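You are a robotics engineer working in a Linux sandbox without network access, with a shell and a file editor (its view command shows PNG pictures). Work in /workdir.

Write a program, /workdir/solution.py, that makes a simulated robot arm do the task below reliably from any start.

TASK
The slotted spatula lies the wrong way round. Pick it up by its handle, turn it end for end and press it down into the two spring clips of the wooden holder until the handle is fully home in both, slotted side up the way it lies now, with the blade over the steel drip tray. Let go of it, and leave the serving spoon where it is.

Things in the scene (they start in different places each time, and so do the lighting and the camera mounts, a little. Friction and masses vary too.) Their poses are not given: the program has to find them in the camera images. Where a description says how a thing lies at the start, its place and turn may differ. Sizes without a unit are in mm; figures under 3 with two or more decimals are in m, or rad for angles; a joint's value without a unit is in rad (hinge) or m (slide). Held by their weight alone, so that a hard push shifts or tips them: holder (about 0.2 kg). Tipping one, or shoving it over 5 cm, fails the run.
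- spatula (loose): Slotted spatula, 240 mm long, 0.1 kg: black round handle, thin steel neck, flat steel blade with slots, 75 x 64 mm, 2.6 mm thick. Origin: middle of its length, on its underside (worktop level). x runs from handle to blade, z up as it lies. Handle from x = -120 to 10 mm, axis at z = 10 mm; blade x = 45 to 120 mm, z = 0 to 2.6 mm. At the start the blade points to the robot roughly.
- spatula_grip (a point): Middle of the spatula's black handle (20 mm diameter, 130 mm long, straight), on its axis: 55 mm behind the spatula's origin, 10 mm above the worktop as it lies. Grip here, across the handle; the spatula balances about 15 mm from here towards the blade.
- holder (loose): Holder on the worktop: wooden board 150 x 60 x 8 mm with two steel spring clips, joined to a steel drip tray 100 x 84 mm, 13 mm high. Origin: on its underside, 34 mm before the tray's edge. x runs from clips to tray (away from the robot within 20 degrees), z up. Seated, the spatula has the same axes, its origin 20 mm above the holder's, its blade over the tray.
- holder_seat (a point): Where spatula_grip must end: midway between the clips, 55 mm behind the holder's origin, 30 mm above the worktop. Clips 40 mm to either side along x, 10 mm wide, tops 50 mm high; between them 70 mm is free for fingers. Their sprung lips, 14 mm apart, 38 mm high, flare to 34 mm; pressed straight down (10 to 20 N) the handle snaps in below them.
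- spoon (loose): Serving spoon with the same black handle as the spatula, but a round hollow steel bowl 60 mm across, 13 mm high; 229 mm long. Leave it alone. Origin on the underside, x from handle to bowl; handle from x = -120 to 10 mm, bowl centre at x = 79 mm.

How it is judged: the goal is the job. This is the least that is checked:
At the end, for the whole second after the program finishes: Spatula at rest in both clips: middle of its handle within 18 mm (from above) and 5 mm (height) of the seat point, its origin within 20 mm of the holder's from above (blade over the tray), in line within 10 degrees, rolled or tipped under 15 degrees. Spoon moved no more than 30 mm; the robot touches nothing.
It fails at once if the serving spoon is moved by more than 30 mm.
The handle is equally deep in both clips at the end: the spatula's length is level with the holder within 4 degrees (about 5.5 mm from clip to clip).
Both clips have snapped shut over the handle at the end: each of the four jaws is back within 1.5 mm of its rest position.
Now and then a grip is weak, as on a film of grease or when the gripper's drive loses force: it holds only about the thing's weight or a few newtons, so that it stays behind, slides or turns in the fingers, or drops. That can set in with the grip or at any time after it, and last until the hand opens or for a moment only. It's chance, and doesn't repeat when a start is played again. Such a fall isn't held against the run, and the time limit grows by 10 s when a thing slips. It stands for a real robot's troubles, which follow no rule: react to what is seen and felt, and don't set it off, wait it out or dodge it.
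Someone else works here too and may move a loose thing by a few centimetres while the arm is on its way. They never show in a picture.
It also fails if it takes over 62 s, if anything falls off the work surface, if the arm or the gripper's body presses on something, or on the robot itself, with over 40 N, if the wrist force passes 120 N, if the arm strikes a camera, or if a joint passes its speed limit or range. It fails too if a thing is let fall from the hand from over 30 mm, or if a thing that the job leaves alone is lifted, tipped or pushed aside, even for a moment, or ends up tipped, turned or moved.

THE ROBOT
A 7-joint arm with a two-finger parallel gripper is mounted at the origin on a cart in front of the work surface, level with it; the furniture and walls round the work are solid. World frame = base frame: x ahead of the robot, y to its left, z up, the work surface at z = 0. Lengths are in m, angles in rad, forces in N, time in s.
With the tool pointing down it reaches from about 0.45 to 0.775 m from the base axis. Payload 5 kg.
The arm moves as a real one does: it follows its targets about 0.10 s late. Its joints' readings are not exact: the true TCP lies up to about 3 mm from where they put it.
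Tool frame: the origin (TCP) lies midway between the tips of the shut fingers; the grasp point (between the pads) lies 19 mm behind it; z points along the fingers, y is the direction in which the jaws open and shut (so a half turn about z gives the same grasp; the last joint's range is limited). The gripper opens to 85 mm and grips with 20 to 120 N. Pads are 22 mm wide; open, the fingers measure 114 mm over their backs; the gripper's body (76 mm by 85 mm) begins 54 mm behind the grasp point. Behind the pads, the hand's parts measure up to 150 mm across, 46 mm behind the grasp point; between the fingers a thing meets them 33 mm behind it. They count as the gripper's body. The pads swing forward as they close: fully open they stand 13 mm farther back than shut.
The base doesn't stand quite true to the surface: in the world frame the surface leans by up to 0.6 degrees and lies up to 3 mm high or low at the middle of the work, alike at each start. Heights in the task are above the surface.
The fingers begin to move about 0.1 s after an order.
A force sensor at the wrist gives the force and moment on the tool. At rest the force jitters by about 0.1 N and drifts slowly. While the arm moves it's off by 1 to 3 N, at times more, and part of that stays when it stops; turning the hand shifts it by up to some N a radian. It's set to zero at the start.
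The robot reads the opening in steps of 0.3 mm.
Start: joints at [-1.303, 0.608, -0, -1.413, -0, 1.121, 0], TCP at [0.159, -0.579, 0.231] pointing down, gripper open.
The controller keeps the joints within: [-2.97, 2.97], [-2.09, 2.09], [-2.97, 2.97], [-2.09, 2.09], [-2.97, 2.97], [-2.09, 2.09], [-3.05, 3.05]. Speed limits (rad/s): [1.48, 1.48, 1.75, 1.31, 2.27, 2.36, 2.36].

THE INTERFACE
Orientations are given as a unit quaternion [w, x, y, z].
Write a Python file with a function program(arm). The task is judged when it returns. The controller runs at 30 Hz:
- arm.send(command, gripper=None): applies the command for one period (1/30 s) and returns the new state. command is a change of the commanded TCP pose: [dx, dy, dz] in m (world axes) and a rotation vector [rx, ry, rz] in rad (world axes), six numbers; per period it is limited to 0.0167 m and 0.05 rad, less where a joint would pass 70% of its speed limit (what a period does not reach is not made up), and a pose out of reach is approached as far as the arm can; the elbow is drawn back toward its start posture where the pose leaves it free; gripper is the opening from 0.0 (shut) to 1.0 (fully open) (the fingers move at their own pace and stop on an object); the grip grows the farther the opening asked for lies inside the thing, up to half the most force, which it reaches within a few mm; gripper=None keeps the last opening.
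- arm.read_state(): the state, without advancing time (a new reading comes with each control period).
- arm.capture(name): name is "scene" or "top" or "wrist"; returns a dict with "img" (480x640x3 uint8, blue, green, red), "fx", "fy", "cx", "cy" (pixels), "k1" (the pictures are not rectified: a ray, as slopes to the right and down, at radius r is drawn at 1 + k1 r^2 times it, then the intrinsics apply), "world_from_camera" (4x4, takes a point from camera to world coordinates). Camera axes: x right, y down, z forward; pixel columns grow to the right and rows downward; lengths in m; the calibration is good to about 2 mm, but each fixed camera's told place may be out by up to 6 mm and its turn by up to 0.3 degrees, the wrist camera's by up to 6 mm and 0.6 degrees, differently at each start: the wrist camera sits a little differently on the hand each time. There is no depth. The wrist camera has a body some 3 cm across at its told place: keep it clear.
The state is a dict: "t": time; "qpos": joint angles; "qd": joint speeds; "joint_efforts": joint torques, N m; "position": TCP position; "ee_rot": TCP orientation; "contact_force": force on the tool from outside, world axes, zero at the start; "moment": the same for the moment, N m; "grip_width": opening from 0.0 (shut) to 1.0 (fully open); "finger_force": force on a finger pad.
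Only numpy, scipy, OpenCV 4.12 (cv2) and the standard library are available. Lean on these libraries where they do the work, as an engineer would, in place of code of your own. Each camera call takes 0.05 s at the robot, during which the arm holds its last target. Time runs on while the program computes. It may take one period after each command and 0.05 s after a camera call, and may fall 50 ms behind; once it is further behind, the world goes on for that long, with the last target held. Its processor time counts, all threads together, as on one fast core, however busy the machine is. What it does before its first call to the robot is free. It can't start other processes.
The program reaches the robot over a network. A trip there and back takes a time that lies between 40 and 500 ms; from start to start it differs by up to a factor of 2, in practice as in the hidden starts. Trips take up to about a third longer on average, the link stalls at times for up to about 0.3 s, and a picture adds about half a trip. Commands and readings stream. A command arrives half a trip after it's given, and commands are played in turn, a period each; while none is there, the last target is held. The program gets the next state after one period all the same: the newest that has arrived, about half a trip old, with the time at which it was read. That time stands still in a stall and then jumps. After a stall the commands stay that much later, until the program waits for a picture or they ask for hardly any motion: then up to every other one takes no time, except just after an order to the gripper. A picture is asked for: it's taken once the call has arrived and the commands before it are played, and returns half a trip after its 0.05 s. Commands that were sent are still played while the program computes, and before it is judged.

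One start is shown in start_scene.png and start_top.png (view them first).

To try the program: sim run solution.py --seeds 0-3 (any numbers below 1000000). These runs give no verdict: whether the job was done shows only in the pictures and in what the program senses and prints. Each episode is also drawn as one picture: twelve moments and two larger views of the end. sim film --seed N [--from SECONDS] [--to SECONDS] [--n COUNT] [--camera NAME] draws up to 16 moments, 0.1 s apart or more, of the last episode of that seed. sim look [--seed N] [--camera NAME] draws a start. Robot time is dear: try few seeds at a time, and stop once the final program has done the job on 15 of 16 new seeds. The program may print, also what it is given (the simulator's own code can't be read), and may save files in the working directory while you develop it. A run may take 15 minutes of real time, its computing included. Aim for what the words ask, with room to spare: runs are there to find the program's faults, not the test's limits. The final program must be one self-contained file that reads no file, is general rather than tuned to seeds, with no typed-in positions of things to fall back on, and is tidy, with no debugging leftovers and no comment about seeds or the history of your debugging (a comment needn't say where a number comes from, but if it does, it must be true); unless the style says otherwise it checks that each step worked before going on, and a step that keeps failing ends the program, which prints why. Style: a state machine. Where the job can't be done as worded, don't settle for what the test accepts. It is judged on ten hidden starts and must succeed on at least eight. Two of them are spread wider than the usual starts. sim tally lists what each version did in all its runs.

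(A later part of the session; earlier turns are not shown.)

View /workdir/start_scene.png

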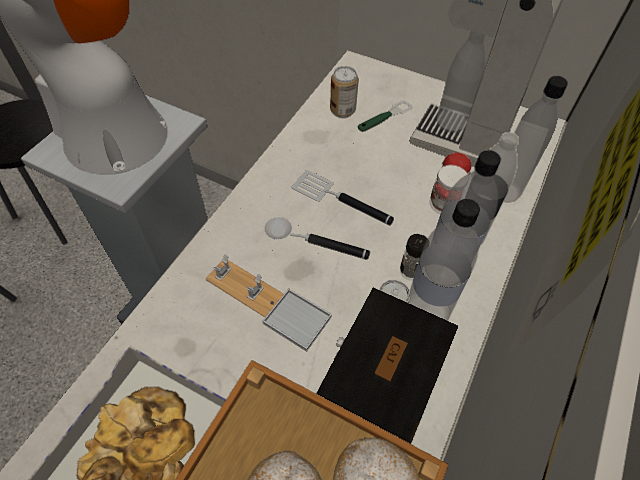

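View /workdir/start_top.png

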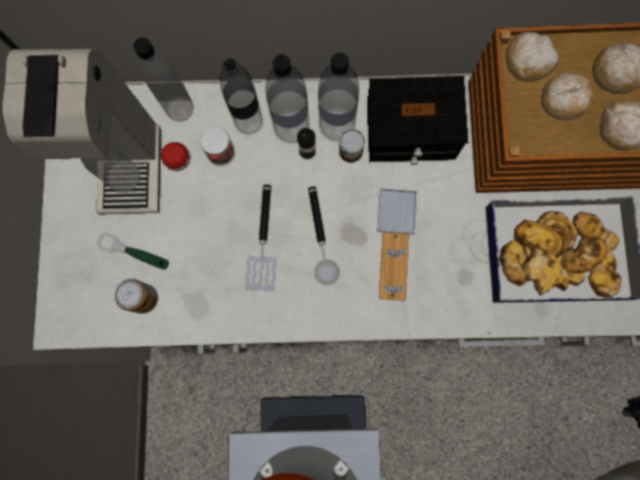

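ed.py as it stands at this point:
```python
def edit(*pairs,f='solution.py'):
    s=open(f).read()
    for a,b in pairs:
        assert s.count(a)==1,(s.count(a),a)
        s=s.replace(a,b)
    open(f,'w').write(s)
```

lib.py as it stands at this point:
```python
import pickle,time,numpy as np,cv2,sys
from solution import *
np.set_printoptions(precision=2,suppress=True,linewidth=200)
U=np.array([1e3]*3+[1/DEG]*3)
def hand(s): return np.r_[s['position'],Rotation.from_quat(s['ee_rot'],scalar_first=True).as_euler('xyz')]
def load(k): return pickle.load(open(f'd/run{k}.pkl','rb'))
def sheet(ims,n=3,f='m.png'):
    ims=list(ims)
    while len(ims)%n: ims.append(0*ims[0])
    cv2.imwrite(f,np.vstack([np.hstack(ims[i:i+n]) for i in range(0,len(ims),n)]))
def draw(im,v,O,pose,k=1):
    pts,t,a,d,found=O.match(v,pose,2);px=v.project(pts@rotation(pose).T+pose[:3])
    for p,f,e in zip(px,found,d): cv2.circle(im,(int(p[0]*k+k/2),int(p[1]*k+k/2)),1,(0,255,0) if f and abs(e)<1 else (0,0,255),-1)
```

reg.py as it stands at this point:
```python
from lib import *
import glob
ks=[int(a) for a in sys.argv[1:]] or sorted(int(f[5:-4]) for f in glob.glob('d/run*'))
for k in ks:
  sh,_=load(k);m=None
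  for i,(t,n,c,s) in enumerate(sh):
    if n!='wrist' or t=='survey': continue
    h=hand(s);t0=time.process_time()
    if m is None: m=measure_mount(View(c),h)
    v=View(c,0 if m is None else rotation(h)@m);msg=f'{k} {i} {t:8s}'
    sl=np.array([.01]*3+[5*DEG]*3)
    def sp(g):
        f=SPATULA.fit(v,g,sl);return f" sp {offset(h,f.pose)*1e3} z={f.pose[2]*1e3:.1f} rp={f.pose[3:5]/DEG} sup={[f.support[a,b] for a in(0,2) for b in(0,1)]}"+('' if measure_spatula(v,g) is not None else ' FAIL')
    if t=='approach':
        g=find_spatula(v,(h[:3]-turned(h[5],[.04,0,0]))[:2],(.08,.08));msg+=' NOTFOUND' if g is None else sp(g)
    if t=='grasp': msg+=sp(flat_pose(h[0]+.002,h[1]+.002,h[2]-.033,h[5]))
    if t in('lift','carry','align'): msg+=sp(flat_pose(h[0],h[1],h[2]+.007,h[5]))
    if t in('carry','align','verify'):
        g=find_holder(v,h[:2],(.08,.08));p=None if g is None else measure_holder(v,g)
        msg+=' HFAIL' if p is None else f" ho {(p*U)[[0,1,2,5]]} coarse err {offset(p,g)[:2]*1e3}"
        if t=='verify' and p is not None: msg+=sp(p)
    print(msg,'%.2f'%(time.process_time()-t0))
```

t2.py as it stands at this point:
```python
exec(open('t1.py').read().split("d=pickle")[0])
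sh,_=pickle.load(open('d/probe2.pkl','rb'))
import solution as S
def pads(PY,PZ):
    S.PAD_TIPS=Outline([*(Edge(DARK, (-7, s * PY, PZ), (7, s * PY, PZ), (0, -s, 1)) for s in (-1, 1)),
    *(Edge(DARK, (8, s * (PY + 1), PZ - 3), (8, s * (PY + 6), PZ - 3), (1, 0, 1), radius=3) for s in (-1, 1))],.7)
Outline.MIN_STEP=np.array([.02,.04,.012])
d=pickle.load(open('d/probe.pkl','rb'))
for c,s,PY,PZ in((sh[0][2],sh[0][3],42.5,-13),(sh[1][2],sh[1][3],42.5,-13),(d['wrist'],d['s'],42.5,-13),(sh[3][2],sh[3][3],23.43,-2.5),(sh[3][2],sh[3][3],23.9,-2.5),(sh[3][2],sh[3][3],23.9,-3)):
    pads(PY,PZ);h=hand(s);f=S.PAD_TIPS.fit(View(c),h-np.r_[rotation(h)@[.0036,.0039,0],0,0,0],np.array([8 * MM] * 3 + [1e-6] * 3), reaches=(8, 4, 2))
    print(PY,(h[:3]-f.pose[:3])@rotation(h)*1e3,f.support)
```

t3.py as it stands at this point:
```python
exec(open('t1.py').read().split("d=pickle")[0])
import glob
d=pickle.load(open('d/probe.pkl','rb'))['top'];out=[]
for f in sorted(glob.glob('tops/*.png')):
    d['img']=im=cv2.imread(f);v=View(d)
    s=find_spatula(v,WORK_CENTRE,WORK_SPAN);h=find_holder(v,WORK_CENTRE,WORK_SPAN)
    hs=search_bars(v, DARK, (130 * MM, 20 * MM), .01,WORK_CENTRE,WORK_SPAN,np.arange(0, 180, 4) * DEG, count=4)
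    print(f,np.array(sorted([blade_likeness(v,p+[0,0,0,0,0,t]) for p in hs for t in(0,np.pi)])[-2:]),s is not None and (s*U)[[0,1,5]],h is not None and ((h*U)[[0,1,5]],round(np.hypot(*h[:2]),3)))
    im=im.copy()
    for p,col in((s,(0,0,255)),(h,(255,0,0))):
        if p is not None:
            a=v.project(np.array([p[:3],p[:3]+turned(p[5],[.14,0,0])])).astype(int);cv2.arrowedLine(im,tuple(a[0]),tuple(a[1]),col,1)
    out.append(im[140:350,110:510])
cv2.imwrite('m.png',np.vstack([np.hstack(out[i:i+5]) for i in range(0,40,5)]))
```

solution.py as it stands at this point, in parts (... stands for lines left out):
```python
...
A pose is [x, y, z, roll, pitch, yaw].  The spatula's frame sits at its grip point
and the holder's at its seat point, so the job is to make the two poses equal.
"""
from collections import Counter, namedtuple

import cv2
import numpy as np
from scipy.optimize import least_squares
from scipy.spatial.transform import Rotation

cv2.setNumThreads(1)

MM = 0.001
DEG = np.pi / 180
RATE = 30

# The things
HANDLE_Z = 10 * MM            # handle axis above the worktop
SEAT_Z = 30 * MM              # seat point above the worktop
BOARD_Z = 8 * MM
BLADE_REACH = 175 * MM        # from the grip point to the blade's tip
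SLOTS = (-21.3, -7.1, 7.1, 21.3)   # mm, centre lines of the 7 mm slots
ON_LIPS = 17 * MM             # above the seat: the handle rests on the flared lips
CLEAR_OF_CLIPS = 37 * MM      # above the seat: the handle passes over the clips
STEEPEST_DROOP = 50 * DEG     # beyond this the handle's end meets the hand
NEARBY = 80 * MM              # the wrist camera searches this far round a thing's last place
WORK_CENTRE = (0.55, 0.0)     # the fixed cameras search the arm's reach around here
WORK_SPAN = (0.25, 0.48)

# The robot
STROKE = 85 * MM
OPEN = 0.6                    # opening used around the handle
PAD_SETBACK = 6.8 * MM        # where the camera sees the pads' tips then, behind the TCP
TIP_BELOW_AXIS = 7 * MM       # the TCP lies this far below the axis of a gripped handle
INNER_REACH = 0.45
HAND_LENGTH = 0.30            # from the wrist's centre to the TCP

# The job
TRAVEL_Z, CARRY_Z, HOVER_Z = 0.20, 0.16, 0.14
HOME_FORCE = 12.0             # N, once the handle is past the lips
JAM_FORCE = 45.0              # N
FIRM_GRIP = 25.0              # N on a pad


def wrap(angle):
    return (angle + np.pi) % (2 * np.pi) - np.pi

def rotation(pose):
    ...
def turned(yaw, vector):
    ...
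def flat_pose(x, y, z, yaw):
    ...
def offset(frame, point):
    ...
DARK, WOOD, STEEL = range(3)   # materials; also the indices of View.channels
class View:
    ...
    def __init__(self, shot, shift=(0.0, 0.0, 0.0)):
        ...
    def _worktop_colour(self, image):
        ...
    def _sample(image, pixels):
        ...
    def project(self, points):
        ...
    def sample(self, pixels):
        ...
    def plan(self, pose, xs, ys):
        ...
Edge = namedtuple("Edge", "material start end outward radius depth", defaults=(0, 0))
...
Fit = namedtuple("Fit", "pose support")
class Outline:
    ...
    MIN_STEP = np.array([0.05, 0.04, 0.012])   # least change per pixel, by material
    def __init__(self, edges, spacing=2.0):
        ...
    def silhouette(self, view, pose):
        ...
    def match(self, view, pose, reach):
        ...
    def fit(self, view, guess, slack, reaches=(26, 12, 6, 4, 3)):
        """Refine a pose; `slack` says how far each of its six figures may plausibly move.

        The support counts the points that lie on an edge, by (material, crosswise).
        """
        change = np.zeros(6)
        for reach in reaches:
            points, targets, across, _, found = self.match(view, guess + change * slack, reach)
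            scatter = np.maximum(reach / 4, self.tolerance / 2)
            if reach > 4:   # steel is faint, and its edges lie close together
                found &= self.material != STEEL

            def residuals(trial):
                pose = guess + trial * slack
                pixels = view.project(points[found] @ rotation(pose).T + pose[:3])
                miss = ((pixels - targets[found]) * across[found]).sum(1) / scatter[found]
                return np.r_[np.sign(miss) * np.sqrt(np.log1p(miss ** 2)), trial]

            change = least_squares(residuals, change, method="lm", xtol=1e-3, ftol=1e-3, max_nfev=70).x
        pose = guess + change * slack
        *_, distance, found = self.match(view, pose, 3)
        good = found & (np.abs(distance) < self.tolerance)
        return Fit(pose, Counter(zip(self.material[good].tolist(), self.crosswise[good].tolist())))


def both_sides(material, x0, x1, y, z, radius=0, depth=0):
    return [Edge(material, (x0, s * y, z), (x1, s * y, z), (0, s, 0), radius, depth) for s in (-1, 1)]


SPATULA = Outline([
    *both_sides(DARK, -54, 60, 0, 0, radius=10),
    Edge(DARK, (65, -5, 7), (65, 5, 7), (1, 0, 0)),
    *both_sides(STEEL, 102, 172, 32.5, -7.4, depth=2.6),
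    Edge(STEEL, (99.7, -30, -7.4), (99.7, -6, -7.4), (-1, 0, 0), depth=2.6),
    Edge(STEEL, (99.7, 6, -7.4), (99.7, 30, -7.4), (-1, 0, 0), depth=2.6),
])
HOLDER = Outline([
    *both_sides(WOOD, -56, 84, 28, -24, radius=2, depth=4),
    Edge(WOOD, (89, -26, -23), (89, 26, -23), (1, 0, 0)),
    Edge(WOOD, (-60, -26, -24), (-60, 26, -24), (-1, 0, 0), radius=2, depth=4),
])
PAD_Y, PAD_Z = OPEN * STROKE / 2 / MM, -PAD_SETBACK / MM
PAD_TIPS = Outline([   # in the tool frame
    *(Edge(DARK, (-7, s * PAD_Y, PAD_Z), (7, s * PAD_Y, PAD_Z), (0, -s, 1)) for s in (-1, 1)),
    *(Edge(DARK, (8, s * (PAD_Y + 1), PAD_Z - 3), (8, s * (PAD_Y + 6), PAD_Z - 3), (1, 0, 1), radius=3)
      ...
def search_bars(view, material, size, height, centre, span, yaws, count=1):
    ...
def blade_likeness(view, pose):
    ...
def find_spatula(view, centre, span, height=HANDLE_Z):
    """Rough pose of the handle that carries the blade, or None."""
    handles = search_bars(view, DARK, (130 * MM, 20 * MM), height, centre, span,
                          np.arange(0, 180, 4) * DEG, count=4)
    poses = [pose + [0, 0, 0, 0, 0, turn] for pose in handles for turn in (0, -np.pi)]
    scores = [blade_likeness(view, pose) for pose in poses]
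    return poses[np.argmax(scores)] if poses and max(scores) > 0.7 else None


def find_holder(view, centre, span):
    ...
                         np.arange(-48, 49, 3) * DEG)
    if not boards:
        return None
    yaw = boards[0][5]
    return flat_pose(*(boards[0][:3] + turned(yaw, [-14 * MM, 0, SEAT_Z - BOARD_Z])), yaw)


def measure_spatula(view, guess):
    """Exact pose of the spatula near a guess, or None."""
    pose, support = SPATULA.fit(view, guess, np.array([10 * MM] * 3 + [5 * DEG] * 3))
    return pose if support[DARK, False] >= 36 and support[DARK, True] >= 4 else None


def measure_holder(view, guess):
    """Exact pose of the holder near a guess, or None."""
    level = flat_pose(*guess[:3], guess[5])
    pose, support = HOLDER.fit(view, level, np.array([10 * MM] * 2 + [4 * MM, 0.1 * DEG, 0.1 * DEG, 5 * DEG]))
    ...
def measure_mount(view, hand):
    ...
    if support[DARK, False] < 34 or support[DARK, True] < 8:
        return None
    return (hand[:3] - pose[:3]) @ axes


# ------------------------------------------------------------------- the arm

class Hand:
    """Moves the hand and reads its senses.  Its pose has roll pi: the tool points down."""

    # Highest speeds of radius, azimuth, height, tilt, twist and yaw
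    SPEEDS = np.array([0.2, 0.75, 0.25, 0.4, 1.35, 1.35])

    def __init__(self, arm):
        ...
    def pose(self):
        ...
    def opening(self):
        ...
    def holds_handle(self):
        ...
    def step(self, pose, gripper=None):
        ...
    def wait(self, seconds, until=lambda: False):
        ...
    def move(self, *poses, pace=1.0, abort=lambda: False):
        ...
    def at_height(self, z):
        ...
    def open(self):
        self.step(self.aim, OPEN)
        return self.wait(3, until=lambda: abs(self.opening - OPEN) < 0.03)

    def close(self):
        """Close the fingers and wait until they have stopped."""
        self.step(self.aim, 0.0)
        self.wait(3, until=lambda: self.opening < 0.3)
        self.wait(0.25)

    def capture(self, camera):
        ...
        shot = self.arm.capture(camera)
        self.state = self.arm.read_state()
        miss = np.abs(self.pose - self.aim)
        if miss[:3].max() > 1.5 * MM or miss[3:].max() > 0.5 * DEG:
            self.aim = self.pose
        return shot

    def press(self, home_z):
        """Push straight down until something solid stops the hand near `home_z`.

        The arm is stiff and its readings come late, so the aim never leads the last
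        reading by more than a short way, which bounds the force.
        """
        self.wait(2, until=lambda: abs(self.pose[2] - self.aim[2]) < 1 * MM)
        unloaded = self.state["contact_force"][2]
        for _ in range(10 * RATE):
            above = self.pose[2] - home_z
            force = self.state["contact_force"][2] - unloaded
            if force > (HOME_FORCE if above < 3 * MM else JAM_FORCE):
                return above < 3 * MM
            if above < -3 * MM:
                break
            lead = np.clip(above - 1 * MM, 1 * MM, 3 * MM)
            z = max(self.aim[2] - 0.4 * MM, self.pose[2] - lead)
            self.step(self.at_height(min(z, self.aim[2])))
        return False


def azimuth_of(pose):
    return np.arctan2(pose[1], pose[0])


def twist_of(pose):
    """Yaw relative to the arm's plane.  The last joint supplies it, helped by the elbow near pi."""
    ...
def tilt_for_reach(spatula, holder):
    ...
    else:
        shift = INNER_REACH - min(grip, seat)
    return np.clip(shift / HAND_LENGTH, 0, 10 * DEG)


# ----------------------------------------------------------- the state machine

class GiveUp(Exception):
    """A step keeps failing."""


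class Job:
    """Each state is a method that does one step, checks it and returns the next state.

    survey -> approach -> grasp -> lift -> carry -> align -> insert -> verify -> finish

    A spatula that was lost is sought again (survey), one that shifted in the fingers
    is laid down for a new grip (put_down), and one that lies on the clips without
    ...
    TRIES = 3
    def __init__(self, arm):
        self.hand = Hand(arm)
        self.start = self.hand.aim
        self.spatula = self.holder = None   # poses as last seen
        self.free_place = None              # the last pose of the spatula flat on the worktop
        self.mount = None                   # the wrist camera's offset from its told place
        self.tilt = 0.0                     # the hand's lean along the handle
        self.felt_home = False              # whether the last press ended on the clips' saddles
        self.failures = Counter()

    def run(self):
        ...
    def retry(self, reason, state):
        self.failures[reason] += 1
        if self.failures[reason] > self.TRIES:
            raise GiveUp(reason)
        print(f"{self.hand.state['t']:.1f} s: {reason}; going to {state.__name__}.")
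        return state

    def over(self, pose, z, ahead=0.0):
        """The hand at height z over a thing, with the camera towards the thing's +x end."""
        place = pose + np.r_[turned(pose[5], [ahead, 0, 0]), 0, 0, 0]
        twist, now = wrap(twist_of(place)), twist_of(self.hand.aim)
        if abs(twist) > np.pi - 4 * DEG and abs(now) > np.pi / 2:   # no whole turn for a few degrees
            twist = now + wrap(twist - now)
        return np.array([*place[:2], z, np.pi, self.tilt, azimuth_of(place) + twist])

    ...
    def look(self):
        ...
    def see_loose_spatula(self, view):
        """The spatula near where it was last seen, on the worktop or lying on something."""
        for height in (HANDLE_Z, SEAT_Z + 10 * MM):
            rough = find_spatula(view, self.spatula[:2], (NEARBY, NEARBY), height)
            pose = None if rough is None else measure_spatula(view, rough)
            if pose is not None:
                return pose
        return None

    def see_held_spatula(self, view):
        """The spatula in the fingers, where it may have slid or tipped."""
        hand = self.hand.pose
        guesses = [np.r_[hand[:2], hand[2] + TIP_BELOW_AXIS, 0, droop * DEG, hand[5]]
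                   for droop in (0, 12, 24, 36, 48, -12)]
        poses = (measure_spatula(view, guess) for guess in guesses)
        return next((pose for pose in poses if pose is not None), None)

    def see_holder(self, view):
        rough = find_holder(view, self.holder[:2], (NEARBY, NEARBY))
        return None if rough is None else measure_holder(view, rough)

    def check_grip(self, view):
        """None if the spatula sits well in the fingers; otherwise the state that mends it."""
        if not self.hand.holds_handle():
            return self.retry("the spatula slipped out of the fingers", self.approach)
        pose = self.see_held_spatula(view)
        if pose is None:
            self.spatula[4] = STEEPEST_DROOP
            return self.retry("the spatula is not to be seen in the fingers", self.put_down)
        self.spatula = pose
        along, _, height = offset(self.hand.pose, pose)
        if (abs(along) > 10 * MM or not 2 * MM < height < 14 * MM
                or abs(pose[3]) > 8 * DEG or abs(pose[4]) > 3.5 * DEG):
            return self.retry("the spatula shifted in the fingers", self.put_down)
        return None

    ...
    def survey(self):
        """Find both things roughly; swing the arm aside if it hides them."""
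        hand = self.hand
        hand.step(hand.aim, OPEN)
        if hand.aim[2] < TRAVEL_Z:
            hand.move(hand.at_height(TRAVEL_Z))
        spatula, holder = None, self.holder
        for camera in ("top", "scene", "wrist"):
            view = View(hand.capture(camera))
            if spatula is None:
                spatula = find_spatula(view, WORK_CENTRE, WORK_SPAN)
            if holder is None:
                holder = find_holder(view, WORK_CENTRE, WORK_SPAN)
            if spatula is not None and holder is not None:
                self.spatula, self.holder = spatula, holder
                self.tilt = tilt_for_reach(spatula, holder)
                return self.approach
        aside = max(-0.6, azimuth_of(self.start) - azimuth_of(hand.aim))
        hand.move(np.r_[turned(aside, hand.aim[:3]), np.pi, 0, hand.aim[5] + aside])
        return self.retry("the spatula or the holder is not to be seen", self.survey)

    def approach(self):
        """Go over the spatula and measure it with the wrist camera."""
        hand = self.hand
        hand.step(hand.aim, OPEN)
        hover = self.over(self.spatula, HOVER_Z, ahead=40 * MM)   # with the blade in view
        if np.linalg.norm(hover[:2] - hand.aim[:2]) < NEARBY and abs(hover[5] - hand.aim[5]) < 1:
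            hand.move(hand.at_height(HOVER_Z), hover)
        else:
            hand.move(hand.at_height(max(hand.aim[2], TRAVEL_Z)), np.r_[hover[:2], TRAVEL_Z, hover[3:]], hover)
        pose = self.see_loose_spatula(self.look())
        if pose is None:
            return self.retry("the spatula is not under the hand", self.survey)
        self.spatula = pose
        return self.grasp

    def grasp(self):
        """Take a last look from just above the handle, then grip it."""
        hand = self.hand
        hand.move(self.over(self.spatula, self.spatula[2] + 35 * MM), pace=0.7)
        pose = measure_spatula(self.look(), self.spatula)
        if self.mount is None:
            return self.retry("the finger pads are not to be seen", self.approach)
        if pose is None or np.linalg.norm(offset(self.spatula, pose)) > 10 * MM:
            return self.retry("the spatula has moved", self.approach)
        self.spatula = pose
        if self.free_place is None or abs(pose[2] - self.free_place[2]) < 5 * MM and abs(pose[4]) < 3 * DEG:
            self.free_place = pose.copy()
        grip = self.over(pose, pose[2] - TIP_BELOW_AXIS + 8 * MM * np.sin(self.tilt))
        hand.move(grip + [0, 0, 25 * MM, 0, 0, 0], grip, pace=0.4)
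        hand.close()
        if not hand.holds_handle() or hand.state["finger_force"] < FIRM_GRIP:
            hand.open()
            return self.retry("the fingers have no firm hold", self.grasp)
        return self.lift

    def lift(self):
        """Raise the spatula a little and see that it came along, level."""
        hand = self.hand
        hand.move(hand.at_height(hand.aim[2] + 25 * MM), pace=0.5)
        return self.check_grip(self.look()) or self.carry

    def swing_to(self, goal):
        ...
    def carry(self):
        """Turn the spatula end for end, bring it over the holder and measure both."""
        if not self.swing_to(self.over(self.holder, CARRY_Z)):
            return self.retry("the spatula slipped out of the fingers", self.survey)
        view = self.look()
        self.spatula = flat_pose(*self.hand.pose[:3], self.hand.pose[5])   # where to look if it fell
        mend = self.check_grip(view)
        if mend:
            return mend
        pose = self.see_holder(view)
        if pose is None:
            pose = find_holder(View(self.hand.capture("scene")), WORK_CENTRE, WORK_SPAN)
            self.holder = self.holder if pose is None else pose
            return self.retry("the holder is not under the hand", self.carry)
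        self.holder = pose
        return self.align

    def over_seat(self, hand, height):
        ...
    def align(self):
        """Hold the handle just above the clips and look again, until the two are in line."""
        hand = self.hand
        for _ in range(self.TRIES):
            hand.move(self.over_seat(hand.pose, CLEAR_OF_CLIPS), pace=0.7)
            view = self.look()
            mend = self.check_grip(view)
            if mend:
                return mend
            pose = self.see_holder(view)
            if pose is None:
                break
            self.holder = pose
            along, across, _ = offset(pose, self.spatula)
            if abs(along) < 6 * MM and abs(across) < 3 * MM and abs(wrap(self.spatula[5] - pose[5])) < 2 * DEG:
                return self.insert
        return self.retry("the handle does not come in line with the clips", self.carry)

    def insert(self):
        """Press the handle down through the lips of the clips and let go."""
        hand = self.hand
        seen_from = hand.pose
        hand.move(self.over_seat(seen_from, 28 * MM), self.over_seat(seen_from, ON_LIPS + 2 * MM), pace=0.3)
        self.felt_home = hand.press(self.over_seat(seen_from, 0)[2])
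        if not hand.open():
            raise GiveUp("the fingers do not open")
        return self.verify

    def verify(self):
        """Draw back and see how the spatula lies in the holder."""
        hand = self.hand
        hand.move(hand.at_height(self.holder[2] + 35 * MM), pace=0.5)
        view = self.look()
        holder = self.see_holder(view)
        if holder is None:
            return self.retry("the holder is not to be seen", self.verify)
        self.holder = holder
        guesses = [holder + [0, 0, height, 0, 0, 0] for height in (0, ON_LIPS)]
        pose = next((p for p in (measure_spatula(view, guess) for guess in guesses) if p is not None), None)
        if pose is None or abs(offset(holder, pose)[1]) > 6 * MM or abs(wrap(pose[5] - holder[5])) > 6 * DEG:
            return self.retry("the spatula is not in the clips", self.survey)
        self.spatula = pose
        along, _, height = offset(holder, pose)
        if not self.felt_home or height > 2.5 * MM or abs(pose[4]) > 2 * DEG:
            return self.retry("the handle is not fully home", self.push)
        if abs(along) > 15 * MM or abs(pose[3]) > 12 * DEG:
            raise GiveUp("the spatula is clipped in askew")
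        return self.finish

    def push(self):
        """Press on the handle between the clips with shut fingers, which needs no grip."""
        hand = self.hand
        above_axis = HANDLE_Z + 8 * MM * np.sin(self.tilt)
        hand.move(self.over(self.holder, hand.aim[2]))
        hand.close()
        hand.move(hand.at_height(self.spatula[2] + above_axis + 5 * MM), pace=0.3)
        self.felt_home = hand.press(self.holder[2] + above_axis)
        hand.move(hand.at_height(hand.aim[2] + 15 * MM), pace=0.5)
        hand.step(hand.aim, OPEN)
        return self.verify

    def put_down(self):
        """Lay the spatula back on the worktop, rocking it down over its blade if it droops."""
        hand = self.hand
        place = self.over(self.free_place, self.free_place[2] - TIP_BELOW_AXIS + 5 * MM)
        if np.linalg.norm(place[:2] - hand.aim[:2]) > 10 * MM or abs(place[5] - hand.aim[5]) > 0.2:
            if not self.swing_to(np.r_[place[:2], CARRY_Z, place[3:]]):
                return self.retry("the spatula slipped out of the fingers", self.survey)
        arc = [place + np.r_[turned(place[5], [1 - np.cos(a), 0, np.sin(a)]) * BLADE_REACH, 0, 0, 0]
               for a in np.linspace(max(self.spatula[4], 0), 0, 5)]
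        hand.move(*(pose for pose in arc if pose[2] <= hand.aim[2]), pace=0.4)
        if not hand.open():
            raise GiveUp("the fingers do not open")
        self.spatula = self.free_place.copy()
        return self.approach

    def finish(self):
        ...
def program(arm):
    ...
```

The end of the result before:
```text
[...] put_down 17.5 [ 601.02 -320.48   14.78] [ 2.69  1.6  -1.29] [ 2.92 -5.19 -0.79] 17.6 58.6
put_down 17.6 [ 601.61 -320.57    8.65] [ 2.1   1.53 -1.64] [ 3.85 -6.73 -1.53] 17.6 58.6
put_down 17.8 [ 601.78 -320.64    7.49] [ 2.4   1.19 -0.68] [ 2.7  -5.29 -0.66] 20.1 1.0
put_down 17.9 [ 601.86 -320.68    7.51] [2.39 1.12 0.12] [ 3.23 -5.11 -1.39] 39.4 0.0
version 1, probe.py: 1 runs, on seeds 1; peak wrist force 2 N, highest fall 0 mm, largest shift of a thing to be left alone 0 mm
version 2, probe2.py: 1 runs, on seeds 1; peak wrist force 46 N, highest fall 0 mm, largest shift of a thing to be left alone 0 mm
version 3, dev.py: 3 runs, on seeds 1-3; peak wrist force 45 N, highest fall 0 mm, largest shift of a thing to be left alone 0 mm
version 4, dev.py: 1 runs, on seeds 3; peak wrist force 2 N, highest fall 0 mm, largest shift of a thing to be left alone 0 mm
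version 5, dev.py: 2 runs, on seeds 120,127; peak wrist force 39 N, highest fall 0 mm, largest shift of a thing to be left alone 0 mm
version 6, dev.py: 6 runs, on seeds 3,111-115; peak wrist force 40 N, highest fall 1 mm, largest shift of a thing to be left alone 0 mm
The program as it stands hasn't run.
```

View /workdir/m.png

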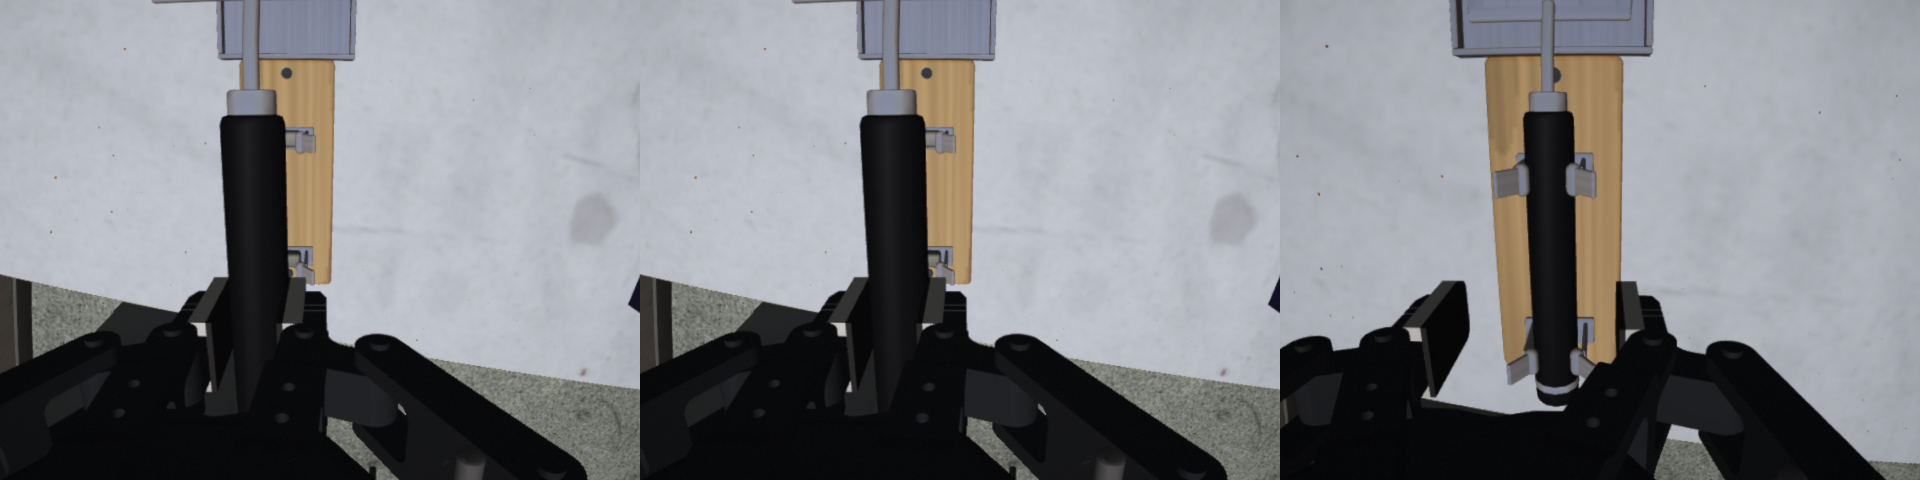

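```bash
cd /workdir; python3 - <<'E'
from ed import edit
edit(
("PAD_SETBACK = 6.8 * MM        # where the camera sees the pads' tips then, behind the TCP","PAD_SETBACK = 6.8 * MM        # of the pads' outline then; makes seen heights agree with touch"),
('''`slack` says how far each of its six figures may plausibly move.
''','''`slack` says how far it may plausibly move along, across, up and in its angles.
'''),
('''        change = np.zeros(6)
''','''        basis = block_diag(rotation(flat_pose(0, 0, 0, guess[5])), np.eye(3)) * slack
        change = np.zeros(6)
'''),
("self.match(view, guess + change * slack, reach)","self.match(view, guess + basis @ change, reach)"),
("pose = guess + trial * slack","pose = guess + basis @ trial"),
("pose = guess + change * slack","pose = guess + basis @ change"),
("from scipy.optimize","from scipy.linalg import block_diag\nfrom scipy.optimize"),
('''SPATULA = Outline([
    *both_sides(DARK, -54, 60, 0, 0, radius=10),
    Edge(DARK, (65, -5, 7), (65, 5, 7), (1, 0, 0)),
''','''HANDLE_EDGES = [*both_sides(DARK, -54, 60, 0, 0, radius=10), Edge(DARK, (65, -5, 7), (65, 5, 7), (1, 0, 0))]
HANDLE = Outline(HANDLE_EDGES)
SPATULA = Outline([
    *HANDLE_EDGES,
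'''),
('''def measure_spatula(view, guess):
    """Exact pose of the spatula near a guess, or None."""
    pose, support = SPATULA.fit(view, guess, np.array([10 * MM] * 3 + [5 * DEG] * 3))
    return pose if support[DARK, False] >= 36 and support[DARK, True] >= 4 else None
''','''def measure_spatula(view, guesses, outline=SPATULA, sideways=10 * MM):
    """Exact pose of the spatula near one of some guesses, or None.

    Over the holder only the HANDLE outline will do: the tray's edges are too like the blade's.
    """
    slack = np.array([10 * MM, sideways, 10 * MM, 1 * DEG, 5 * DEG, sideways / (100 * MM)])
    best, most = None, 40
    for guess in guesses:
        pose, support = outline.fit(view, guess, slack)
        if support[DARK, False] > most and support[DARK, True] >= 4:
            best, most = pose, support[DARK, False]
        if most >= 56:
            break
    return best
'''),
("measure_spatula(view, rough)","measure_spatula(view, [rough])"),
("measure_spatula(self.look(), self.spatula)","measure_spatula(self.look(), [self.spatula])"),
('''        poses = (measure_spatula(view, guess) for guess in guesses)
        return next((pose for pose in poses if pose is not None), None)
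''','''        return measure_spatula(view, guesses, HANDLE, sideways=1 * MM)
'''),
('''        guesses = [holder + [0, 0, height, 0, 0, 0] for height in (0, ON_LIPS)]
        pose = next((p for p in (measure_spatula(view, guess) for guess in guesses) if p is not None), None)
''','''        pose = measure_spatula(view, [holder + [0, 0, height, 0, 0, 0] for height in (0, ON_LIPS)], HANDLE)
'''),
)
s=open('reg.py').read()
s=s.replace('''    def sp(g):
        f=SPATULA.fit(v,g,sl);''','''    def sp(g):
        O=SPATULA if t in('approach','grasp') else HANDLE; sw=.001 if t in('lift','carry','align') else .01
        f=O.fit(v,g,np.array([.01,sw,.01,DEG,5*DEG,sw/.1]));''').replace("measure_spatula(v,g)","measure_spatula(v,[g],O,sw)")
open('reg.py','w').write(s)
E
python3 reg.py | grep -v approach
```

```text
2 2 grasp    sp [  0.83  -0.07 -33.  ] z=9.0 rp=[-0.42  0.18] sup=[118, 7, 7, 28] 0.07
2 3 lift     sp [0.66 0.56 9.31] z=33.4 rp=[0.01 0.57] sup=[67, 7, 0, 0] 0.06
2 4 carry    sp [0.58 0.61 9.46] z=169.4 rp=[0.01 0.54] sup=[67, 7, 0, 0] ho [ 414.55 -128.27   30.63   15.91] coarse err [-0.17 -1.98] 0.23
2 5 align    sp [0.55 0.67 9.36] z=69.1 rp=[0.01 0.65] sup=[67, 7, 0, 0] ho [ 414.62 -128.49   29.94   15.9 ] coarse err [ 7.2  -0.13] 0.23
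2 6 verify   ho [ 414.62 -128.61   29.84   16.01] coarse err [1.52 1.32] sp [  0.57   0.56 -32.24] z=29.3 rp=[-0.01 -0.16] sup=[87, 7, 0, 0] 0.24
3 4 grasp    sp [  0.59   0.84 -31.86] z=10.9 rp=[-0.52 -0.08] sup=[118, 6, 12, 28] 0.06
3 5 lift     sp [0.28 0.42 9.56] z=35.3 rp=[0.   0.34] sup=[70, 7, 0, 0] 0.06
3 6 carry    sp [0.21 0.43 9.47] z=169.4 rp=[0.   0.15] sup=[69, 7, 0, 0] ho [459.78 224.23  31.16 -14.01] coarse err [ 0.4  -0.96] 0.22
3 7 align    sp [0.23 0.41 9.45] z=70.2 rp=[ 0.   -0.03] sup=[70, 7, 0, 0] ho [459.64 224.67  30.07 -13.99] coarse err [1.22 0.13] 0.19
3 8 carry    sp [0.24 0.42 9.47] z=169.4 rp=[0.   0.16] sup=[69, 7, 0, 0] ho [459.67 224.46  29.06 -14.  ] coarse err [ 2.   -2.11] 0.20
3 9 align    sp [0.24 0.42 9.46] z=70.2 rp=[ 0.   -0.02] sup=[70, 7, 0, 0] ho [459.63 224.86  30.13 -13.99] coarse err [1.   0.18] 0.21
3 10 verify   ho [459.49 224.69  30.43 -13.85] coarse err [-0.58  0.04] sp [  0.25   0.11 -30.99] z=30.7 rp=[-0.02  0.19] sup=[85, 7, 0, 0] 0.22
6 2 grasp    sp [  0.48   0.17 -36.53] z=9.9 rp=[-0.44 -0.36] sup=[118, 7, 8, 28] 0.08
6 3 lift     sp [ -0.54   0.03 -16.34] z=11.7 rp=[0.   2.52] sup=[61, 7, 0, 0] 0.08
6 7 grasp    sp [  0.51   0.09 -35.62] z=9.9 rp=[-0.42 -0.37] sup=[118, 7, 7, 28] 0.08
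6 8 lift     sp [-0.48  0.44  6.58] z=34.6 rp=[0.  0.5] sup=[69, 7, 0, 0] 0.07
6 9 carry    sp [-0.49  0.43  6.45] z=166.4 rp=[0.01 0.21] sup=[68, 7, 0, 0] ho [444.62 190.4   30.73   5.34] coarse err [-0.63 -1.28] 0.25
6 10 align    sp [-0.54  0.38  6.74] z=68.1 rp=[0.   0.48] sup=[67, 7, 0, 0] ho [443.93 189.84  30.71   5.34] coarse err [ 1.63 -1.44] 0.23
6 11 verify   ho [444.04 189.79  30.5    5.31] coarse err [1.17 1.81] sp [ -0.14   0.34 -35.23] z=30.5 rp=[-0.01  0.  ] sup=[89, 7, 0, 0] 0.23
7 2 grasp    sp [  0.82  -0.4  -34.63] z=10.6 rp=[-0.28 -0.11] sup=[118, 7, 8, 28] 0.08
7 3 lift     sp [-0.37  0.5   3.41] z=32.3 rp=[0.   4.77] sup=[72, 7, 0, 0] 0.06
8 2 grasp    sp [  1.01   1.14 -36.31] z=10.3 rp=[-0.34 -0.01] sup=[118, 7, 7, 28] 0.14
8 3 lift     sp [0.08 0.41 6.6 ] z=34.8 rp=[0.01 0.38] sup=[70, 7, 0, 0] 0.07
8 4 carry    sp [0.01 0.37 6.88] z=166.9 rp=[0.01 0.61] sup=[57, 7, 0, 0] ho [486.79 -66.4   29.6    3.07] coarse err [ 2.14 -1.21] 0.24
8 5 align    sp [0.03 0.43 6.78] z=66.9 rp=[0.01 0.26] sup=[70, 7, 0, 0] ho [487.03 -66.79  29.67   3.12] coarse err [ 0.61 -0.88] 0.24
8 6 verify   ho [487.16 -66.52  29.76   3.33] coarse err [0.93 1.42] sp [  0.02   0.57 -34.75] z=29.9 rp=[-0.01  0.35] sup=[88, 7, 0, 0] 0.24
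9 2 grasp    sp [  0.3    0.35 -35.56] z=10.4 rp=[-0.38 -0.26] sup=[118, 7, 9, 28] 0.07
9 3 lift     sp [-0.13  0.45  6.37] z=34.7 rp=[ 0.01 -0.03] sup=[70, 7, 0, 0] 0.07
9 4 carry    sp [-0.21  0.46  6.27] z=166.2 rp=[ 0.01 -0.16] sup=[67, 7, 0, 0] ho [528.87 -53.67  31.42   7.41] coarse err [ 2.21 -0.53] 0.24
9 5 align    sp [-0.21  0.44  6.53] z=68.9 rp=[ 0.01 -0.2 ] sup=[70, 7, 0, 0] ho [528.22 -54.15  30.97   7.43] coarse err [2.05 1.28] 0.23
9 6 verify   ho [528.23 -54.26  30.7    7.71] coarse err [1.37 0.96] sp [  0.     0.37 -35.4 ] z=30.6 rp=[-0.    0.05] sup=[87, 7, 0, 0] 0.23
10 2 grasp    sp [  0.77   0.32 -33.68] z=10.1 rp=[-0.13 -0.05] sup=[118, 7, 7, 28] 0.08
10 3 lift     sp [-0.08  0.39  6.43] z=34.5 rp=[ 0.01 -0.21] sup=[72, 7, 0, 0] 0.06
10 4 carry    sp [-0.16  0.34  6.4 ] z=166.4 rp=[ 0.01 -0.2 ] sup=[63, 7, 0, 0] ho [425.35 130.32  31.27 -15.89] coarse err [ 2.37 -2.53] 0.23
10 5 align    sp [-0.19  0.39  6.58] z=68.5 rp=[ 0.01 -0.46] sup=[70, 7, 0, 0] ho [424.95 129.99  30.3  -15.91] coarse err [ 5.38 -1.  ] 0.23
10 6 verify   ho [425.04 130.06  30.19 -15.8 ] coarse err [1.42 0.54] sp [ -0.1    0.31 -34.45] z=30.9 rp=[-0.01 -0.19] sup=[89, 7, 0, 0] 0.25
11 2 grasp    sp [  0.23   0.51 -35.89] z=11.5 rp=[-0.19  0.14] sup=[118, 7, 10, 28] 0.07
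11 3 lift     sp [-0.28  0.36  6.11] z=35.5 rp=[ 0.01 -0.14] sup=[72, 7, 0, 0] 0.06
11 4 carry    sp [-0.35  0.42  6.17] z=166.2 rp=[ 0.01 -0.2 ] sup=[61, 7, 0, 0] ho [ 465.79 -172.96   30.9     6.18] coarse err [-0.75 -0.86] 0.23
11 5 align    sp [-0.35  0.42  6.23] z=68.1 rp=[ 0.01 -0.35] sup=[71, 7, 0, 0] ho [ 465.02 -173.28   30.77    6.18] coarse err [8.25 0.58] 0.23
11 6 verify   ho [ 465.03 -173.32   30.44    6.37] coarse err [1.55 1.  ] sp [ -0.09   0.34 -35.26] z=30.5 rp=[-0.   -0.54] sup=[87, 7, 0, 0] 0.22
12 2 grasp    sp [  0.76   1.54 -34.71] z=10.8 rp=[-0.89 -0.24] sup=[118, 7, 2, 28] 0.08
12 3 lift     sp [0.01 0.43 6.75] z=35.5 rp=[0.01 0.27] sup=[68, 7, 0, 0] 0.06
12 4 carry    sp [-0.15  0.44  6.86] z=166.8 rp=[0.01 0.28] sup=[66, 7, 0, 0] ho [481.56 111.58  31.12   4.06] coarse err [ 1.31 -2.15] 0.22
12 5 align    sp [-0.19  0.45  6.97] z=68.4 rp=[0.01 0.27] sup=[67, 7, 0, 0] ho [481.29 112.55  30.29   4.06] coarse err [1.48 0.67] 0.22
12 6 verify   ho [481.48 111.76  30.44   4.3 ] coarse err [ 0.97 -0.55] sp [  0.06  -0.03 -34.5 ] z=30.8 rp=[0.   0.55] sup=[86, 7, 0, 0] 0.26
13 2 grasp    sp [ -0.03  -0.05 -34.41] z=9.5 rp=[-0.32 -0.42] sup=[118, 7, 7, 28] 0.06
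13 3 lift     sp [-0.46  0.32  6.99] z=34.5 rp=[0.   0.36] sup=[66, 7, 0, 0] 0.05
13 4 carry    sp [-0.48  0.42  6.93] z=166.9 rp=[0.   0.13] sup=[52, 7, 0, 0] ho [ 443.04 -142.35   30.48   11.21] coarse err [ 1.24 -1.73] 0.23
13 6 grasp    sp [ -0.01  -0.05 -34.13] z=9.6 rp=[-0.35 -0.41] sup=[118, 7, 6, 28] 0.08
13 7 lift     sp [-0.39  0.38  6.66] z=34.2 rp=[ 0.   -0.01] sup=[68, 7, 0, 0] 0.08
13 8 carry    sp [-0.45  0.42  6.9 ] z=166.9 rp=[0.01 0.1 ] sup=[52, 7, 0, 0] ho [ 443.03 -142.35   30.5    11.21] coarse err [ 1.25 -1.72] 0.26
13 9 align    sp [-0.41  0.47  6.9 ] z=69.1 rp=[ 0.01 -0.31] sup=[66, 7, 0, 0] ho [ 441.85 -143.     30.12   11.23] coarse err [ 2.64 -0.43] 0.23
13 10 verify   ho [ 441.88 -142.9    29.66   11.42] coarse err [ 1.66 -0.75] sp [ -0.07   0.45 -35.25] z=29.8 rp=[ 0.01 -0.34] sup=[86, 7, 0, 0] 0.26
```

```bash
cd /workdir; python3 - <<'E'
from ed import edit
s=open('solution.py').read()
a=s.index("    def press(self, home_z):"); b=s.index("def azimuth_of")
s=s[:a]+'''    def feel_down(self, stages):
        """Lower the hand through stages of (height, lead, force limit).

        Returns the number of the stage in which a force stopped it, or None.  The arm
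        is stiff and its readings come late, so the aim never runs more than `lead`
        ahead of the last reading, which bounds the force.
        """
        self.wait(2, until=lambda: abs(self.pose[2] - self.aim[2]) < 1 * MM)
        unloaded = self.state["contact_force"][2]
        for number, (height, lead, limit) in enumerate(stages):
            for _ in range(8 * RATE):
                if self.state["contact_force"][2] - unloaded > limit:
                    return number
                if self.pose[2] < height + lead / 2:
                    break
                z = max(self.aim[2] - 0.5 * MM, self.pose[2] - lead, height)
                self.step(self.at_height(min(z, self.aim[2])))
        return None

    def press(self, home_z):
        """Push the handle past the lips; True if it then meets the saddles near `home_z`."""
        return self.feel_down([(home_z + 1.5 * MM, 3 * MM, JAM_FORCE),
                               (home_z - 4 * MM, 1 * MM, TOUCH_FORCE)]) == 1


'''+s[b:]
open('solution.py','w').write(s)
edit(
("HOME_FORCE = 12.0             # N, once the handle is past the lips\nJAM_FORCE = 45.0              # N","TOUCH_FORCE = 12.0            # N, firm contact\nJAM_FORCE = 40.0              # N, well over what the lips take"),
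("best, most = None, 40","best, most = None, 36"),("if most >= 56","if most >= 48"),
('''        self.wait(0.25)
''','''        stopped = self.state["t"] + 0.25
        self.wait(1.5, until=lambda: self.state["t"] > stopped)
'''),
('''    def check_grip(self, view):
        """None if the spatula sits well in the fingers; otherwise the state that mends it."""
        if not self.hand.holds_handle():
            return self.retry("the spatula slipped out of the fingers", self.approach)
''','''    def check_grip(self, view, if_lost):
        """None if the spatula sits well in the fingers; otherwise the state that mends it."""
        if not self.hand.holds_handle():
            return self.lost(if_lost)
'''),
('''        if (abs(along) > 10 * MM or not 2 * MM < height < 14 * MM
                or abs(pose[3]) > 8 * DEG or abs(pose[4]) > 3.5 * DEG):
''','''        if abs(along) > 10 * MM or not 3 * MM < height < 14 * MM or abs(pose[4]) > 2.5 * DEG:
'''),
('''    def over(self, pose, z''','''    def lost(self, state):
        self.fallen = self.fallen or self.hand.pose[2] > SEAT_Z + 10 * MM
        return self.retry("the spatula slipped out of the fingers", state)

    def over(self, pose, z'''),
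("        self.felt_home = False ","        self.fallen = False                 # whether the spatula may have landed beside something\n        self.felt_home = False "),
('''        if self.free_place is None or abs(pose[2] - self.free_place[2]) < 5 * MM and abs(pose[4]) < 3 * DEG:
''','''        if not self.fallen:
'''),
('''the last pose of the spatula flat on the worktop''','''where the spatula lay before any fall'''),
('''        hand.move(grip + [0, 0, 25 * MM, 0, 0, 0], grip, pace=0.4)
''','''        above = grip + [0, 0, 25 * MM, 0, 0, 0]
        if self.fallen:
            hand.move(above, pace=0.4)
            if hand.feel_down([(grip[2], 3 * MM, TOUCH_FORCE)]) is not None:
                return self.retry("something is in the fingers' way", self.approach)
        else:
            hand.move(above, grip, pace=0.4)
'''),
("self.check_grip(self.look()) or","self.check_grip(self.look(), if_lost=self.approach) or"),
('''            return self.retry("the spatula slipped out of the fingers", self.survey)
        view = self.look()
        self.spatula = flat_pose(*self.hand.pose[:3], self.hand.pose[5])   # where to look if it fell
        mend = self.check_grip(view)
''','''            return self.lost(self.survey)
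        view = self.look()
        mend = self.check_grip(view, if_lost=self.verify)
'''),
("            mend = self.check_grip(view)\n","            mend = self.check_grip(view, if_lost=self.verify)\n"),
('''                return self.retry("the spatula slipped out of the fingers", self.survey)
        arc''','''                return self.lost(self.survey)
        arc'''),
('''        self.spatula = self.free_place.copy()
''','''        self.spatula, self.fallen = self.free_place.copy(), False
'''),
('''        if not hand.open():
            raise GiveUp("the fingers do not open")
        return self.verify
''','''        if not self.felt_home and hand.holds_handle():
            holder = self.see_holder(self.look())
            if holder is not None and abs(offset(holder, hand.pose)[1]) > 6 * MM:
                return self.retry("the handle missed the clips", self.carry)
        hand.open()
        return self.verify
'''),
('''        if not hand.open():
            raise GiveUp("the fingers do not open")
        self.spatula''','''        hand.open()
        self.spatula'''),
('''        return self.wait(3, until=lambda: abs(self.opening - OPEN) < 0.03)
''','''        if not self.wait(3, until=lambda: abs(self.opening - OPEN) < 0.03):
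            raise GiveUp("the fingers do not open")
'''),
('''class GiveUp(Exception):
    """A step keeps failing."""


''',''),
('''class Hand:''','''class GiveUp(Exception):
    """The job cannot go on."""


class Hand:'''),
('''        hand.move(hand.at_height(self.holder[2] + 35 * MM), pace=0.5)
''','''        hand.step(hand.aim, OPEN)
        hand.move(hand.at_height(max(hand.aim[2], self.holder[2] + 35 * MM)), pace=0.5)
'''),
('''        hand.move(hand.at_height(hand.aim[2] + 15 * MM), pace=0.5)
        hand.step(hand.aim, OPEN)
''','''        hand.move(hand.at_height(hand.aim[2] + 15 * MM), pace=0.5)
        hand.open()
'''),
('''            return self.retry("the spatula is not in the clips", self.survey)''','''            self.fallen = True
            return self.retry("the spatula is not in the clips", self.survey)'''),
('''        if not self.felt_home or height > 2.5 * MM or abs(pose[4]) > 2 * DEG:
            return self.retry("the handle is not fully home", self.push)
        if abs(along) > 15 * MM or abs(pose[3]) > 12 * DEG:
            raise GiveUp("the spatula is clipped in askew")
''','''        if abs(along) > 12 * MM:
            if min(height + side * CLIP_X * pose[4] for side in (-1, 1)) < ON_LIPS / 2:
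                raise GiveUp("the spatula is clipped in too far along its handle")
            self.fallen = True
            return self.retry("the spatula lies on the clips off centre", self.grasp)
        if not self.felt_home or height > 2.5 * MM or abs(pose[4]) > 2 * DEG:
            return self.retry("the handle is not fully home", self.push)
'''),
("BOARD_Z = 8 * MM\n","BOARD_Z = 8 * MM\nCLIP_X = 40 * MM              # from the seat point to either clip\n"),
("max(scores) > 0.7","max(scores) > 0.5"),
)
E
cat > t8.py <<'E'
from lib import *
import glob
d=pickle.load(open('d/probe.pkl','rb'))['top'];r=[]
for f in sorted(glob.glob('tops/*.png')):
    d['img']=cv2.imread(f);v=View(d);s=find_spatula(v,WORK_CENTRE,WORK_SPAN)
    hs=search_bars(v, DARK, (130 * MM, 20 * MM), .01,WORK_CENTRE,WORK_SPAN,np.arange(0, 180, 4) * DEG, count=8)
    r.append(max([blade_likeness(v,p+[0,0,0,0,0,t]) for p in hs for t in(0,np.pi) if abs(offset(s,p)[1])>.02]))
print(np.sort(r))
E
python3 t8.py
cat > x_a.txt <<'E'
def extra(job,rec):
    h=job.hand; p=h.press; n=[0]
    def press(z):
        n[0]+=1
        if n[0]==1:
            if STOP<.016: h.feel_down([(z+STOP,.003,40)])
            return False
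        return p(z)
    h.press=press
E
cat > x_c.txt <<'E'
def extra(job,rec):
    st={'n':0,'done':False}
    def hook(c,g):
        if rec.tag==TAG and not st['done']:
            st['n']+=1
            if st['n']==AT: g=LOOSE
            if st['n']==AT+DUR: g=0.; st['done']=True
        return c,g
    rec.hook=hook
E
(cat solution.py harness.txt x_a.txt; echo STOP=.02) > dev.py; sim run dev.py --seeds 124 | cut -c1-230
(cat solution.py harness.txt x_c.txt; echo "TAG='carry';AT=55;DUR=10;LOOSE=.35") > dev.py; sim run dev.py --seeds 105 | cut -c1-230
(cat solution.py harness.txt x_c.txt; echo "TAG='carry';AT=30;DUR=25;LOOSE=.228") > dev.py; sim run dev.py --seeds 109 | cut -c1-230
```

```text
[0.21 0.26 0.27 0.28 0.4  0.4  0.46 0.46 0.47 0.47 0.47 0.48 0.48 0.48 0.49 0.49 0.49 0.49 0.49 0.49 0.5  0.51 0.51 0.51 0.51 0.52 0.52 0.53 0.53 0.53 0.53 0.54 0.54 0.55 0.55 0.57 0.6  0.63 0.64
 0.71]
seed 124: ran (34.13 s, 1.38 s of it while the program computed)
  peaks (forces smoothed over 0.04 s; joint_speed as a share of its limit): {'wrist_N': 28.8, 'joint_speed': 0.56}
  printed:
      0.5 survey   w=51.3 ff=0 sp=[ 610.  108.   10.    0.    0. -164.] q7=-0.00 ho=[452.2 -95.2  30.    0.    0.    9. ] tilt=0.0
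      4.1 approach w=51.0 ff=0 sp=[ 603.6  112.7    6.6   -0.2   -0.4 -164.6] q7=2.95
    5.7 s: the finger pads are not to be seen; going to approach.
      5.7 grasp    w=51.0 ff=0 sp=[ 603.6  112.7    6.6   -0.2   -0.4 -164.6] q7=2.97
      7.2 approach w=51.0 ff=0 sp=[ 599.8  110.7   10.3   -0.2   -0.5 -164.6] q7=2.97 mount=[ 4.3 -0.9 -4.1]
     10.2 grasp    w=17.6 ff=59 sp=[ 599.9  110.    10.6   -0.5   -0.4 -164.7] q7=2.96
    11.3 s: the spatula slipped out of the fingers; going to approach.
     11.3 lift     w=0.0 ff=0 inhand=[  0.  -0. -18.] [-0.5 -0.4  0. ]
     12.8 approach w=51.0 ff=0 sp=[ 599.8  110.4   10.4   -0.2   -0.7 -164.3] q7=2.96 mount=[ 4.3 -0.9 -4.1]
     15.8 grasp    w=17.6 ff=59 sp=[ 599.9  109.6   10.5   -0.4   -0.4 -164.3] q7=2.95
     16.8 lift     w=17.6 ff=59 inhand=[-0.2  0.5  6.3] [ 0.  -0.4  0.1]
     20.7 carry    w=17.6 ff=59 inhand=[-0.4  0.5  6.7] [0.  0.1 0.2] ho=[445.5 -91.3  30.3   9.3]
     22.2 align    w=17.6 ff=59 inhand=[-0.3  0.6  6.5] [ 0.  -0.4  0.1] ho=[444.6 -91.4  30.4   9.3] rel=[ 0.9  0.1 36.7] [ 0.  -0.4 -0. ]
     23.9 insert   w=50.2 ff=0
    25.0 s: the handle is not fully home; going to push.
     25.0 verify   w=51.0 ff=0 ho=[444.6 -91.5  30.3   9.4] rel=[ 0.  -0.  15.7] [-0.  -0.6 -0.1]
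       press True end above -1.1 23.3:0 21.4:-0 20.7:-0 20.4:0 18.6:-0 17.5:0 16.1:0 14.9:7 13.6:9 12.3:10 11.2:8 9.7:1 8.5:3 7.1:3 5.8:4 4.5:5 3.2:1 1.9:-0 1.5:-0 1.1:-0 0.6:-0 0.3:-0 -0.3:0 -0.6:0 -1.1:13
     30.8 push     w=50.5 ff=0
     31.8 verify   w=51.0 ff=0 ho=[444.4 -91.7  30.2   9.4] rel=[-1.8 -0.  -0.1] [-0.  -0.8 -0.1]
    The spatula is home in both clips.
     32.5 finish   w=51.0 ff=0
    saved 14
seed 124 drawn, picture: /workdir/pics/film_15_124.png
1 run
seed 105: ran (36.36 s, 1.48 s of it while the program computed)
  peaks (forces smoothed over 0.04 s; joint_speed as a share of its limit): {'wrist_N': 42.32, 'joint_speed': 0.52}; upsets: ['spatula was moved 29 mm at 4.7 s']
  printed:
      0.5 survey   w=51.0 ff=0 sp=[ 580.  156.   10.    0.    0. -172.] q7=-0.00 ho=[449. -69.  30.   0.   0.   0.] tilt=0.0
      5.5 approach w=51.0 ff=0 sp=[ 594.7  169.8   11.4   -0.     0.1 -172.9] q7=-2.71 mount=[-0.5 -5.6 -1.2]
      8.7 grasp    w=17.6 ff=59 sp=[ 594.4  168.4   11.5   -0.5    0.2 -173. ] q7=-2.82
      9.8 lift     w=17.6 ff=59 inhand=[-0.   0.3  6.6] [0.  0.  0.1]
    12.3 s: the spatula slipped out of the fingers; going to survey.
     12.3 carry    w=29.5 ff=0 inhand=[ 118.9  -72.  -124. ] [ 0.   0.  97.5] ho=[449. -69.  30.   0.]
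     14.5 survey   w=51.0 ff=0 sp=[511.  69.  10.   0.   0.  76.] q7=-0.88 ho=[449. -69.  30.   0.   0.   0.] tilt=0.0
     16.3 approach w=51.0 ff=0 sp=[515.7  59.4  10.4  -0.3  -0.5  77.3] q7=-1.15 mount=[-0.5 -5.6 -1.2]
     22.7 grasp    w=17.6 ff=59 sp=[515.   59.9  10.7  -0.5  -0.4  77.3] q7=-1.24
     23.9 lift     w=17.6 ff=59 inhand=[-0.3  0.3  6.6] [ 0.  -0.7  0.1]
     26.3 carry    w=17.6 ff=59 inhand=[-0.3  0.3  6.9] [ 0.  -0.4  0.1] ho=[445.2 -76.3  30.6   1.1]
     27.9 align    w=17.6 ff=59 inhand=[-0.3  0.3  6.4] [ 0.  -1.1 -0. ] ho=[444.9 -76.3  29.9   1. ] rel=[ 0.4 -0.  37.2] [ 0.  -1.1 -0.1]
       press True end above -0.4 22.5:-0 19.3:0 19.0:0 18.9:1 17.5:0 16.1:1 15.7:7 14.2:10 13.2:11 12.5:10 11.0:10 10.3:8 9.2:7 7.9:5 7.1:3 5.8:1 4.7:-1 3.7:-2 2.5:-1 1.6:-2 1.4:-2 1.1:-1 0.5:-1 0.4:-1 -0.2:-1 -0.4:13
     32.6 insert   w=49.4 ff=0
     33.9 verify   w=51.0 ff=0 ho=[444.9 -76.3  30.    1.3] rel=[ 0.1 -0.1  0.2] [ 0.  -0.4 -0. ]
    The spatula is home in both clips.
     34.6 finish   w=51.0 ff=0
    saved 15
seed 105 drawn, picture: /workdir/pics/film_16_105.png
1 run
seed 109: ran (29.71 s, 1.05 s of it while the program computed)
  peaks (forces smoothed over 0.04 s; joint_speed as a share of its limit): {'wrist_N': 35.54, 'joint_speed': 0.58}
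  printed:
      0.5 survey   w=51.0 ff=0 sp=[670. 105.  10.   0.   0. 168.] q7=-0.00 ho=[ 464.1 -175.5   30.     0.     0.    -6. ] tilt=0.0
      5.2 approach w=51.0 ff=0 sp=[666.9 117.7  12.   -0.4  -0.1 169.2] q7=-2.52 mount=[-1.3 -6.  -1.7]
      8.5 grasp    w=17.9 ff=49 sp=[666.4 116.5  11.8  -1.2  -0.2 169.1] q7=-2.67
    9.7 s: the spatula slipped out of the fingers; going to approach.
      9.7 lift     w=0.0 ff=0 inhand=[ -0.   0. -18.] [-1.2 -0.2 -0. ]
     11.3 approach w=51.0 ff=0 sp=[666.7 117.4  10.6  -0.6  -0.4 168.8] q7=-2.71 mount=[-1.3 -6.  -1.7]
     14.5 grasp    w=17.6 ff=59 sp=[666.3 116.5  11.6  -1.   -0.2 168.8] q7=-2.76
     15.7 lift     w=17.6 ff=59 inhand=[-0.2  0.3  6.4] [ 0.  -0.5 -0.2]
     19.4 carry    w=17.4 ff=60 inhand=[-0.3  0.3  7. ] [ 0.   0.2 -0.2] ho=[ 465.7 -165.1   29.7   -5.8]
     21.1 align    w=17.4 ff=60 inhand=[-0.3  0.3  6.7] [ 0.  -0.2 -0.3] ho=[ 465.2 -164.1   30.    -5.8] rel=[ 0.5 -0.9 36.4] [ 0.  -0.2 -0.1]
       press True end above -0.3 27.6:0 21.1:-1 19.1:-1 19.0:-0 18.8:-0 17.1:-0 16.1:4 15.7:7 14.2:11 13.3:11 12.6:11 11.2:9 10.4:9 9.5:8 8.2:5 7.3:4 6.3:2 5.1:-1 4.2:-2 3.0:-2 1.9:-2 1.5:-1 1.4:-1 0.7:-1 0.4:-1 0.2:-1 -0.3:13
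     25.9 insert   w=50.7 ff=0
     27.2 verify   w=51.0 ff=0 ho=[ 465.4 -164.5   30.1   -5.6] rel=[0.1 0.  0.2] [ 0.  -0.6 -0. ]
    The spatula is home in both clips.
     27.9 finish   w=51.0 ff=0
    saved 16
seed 109 drawn, picture: /workdir/pics/film_17_109.png
1 run
```

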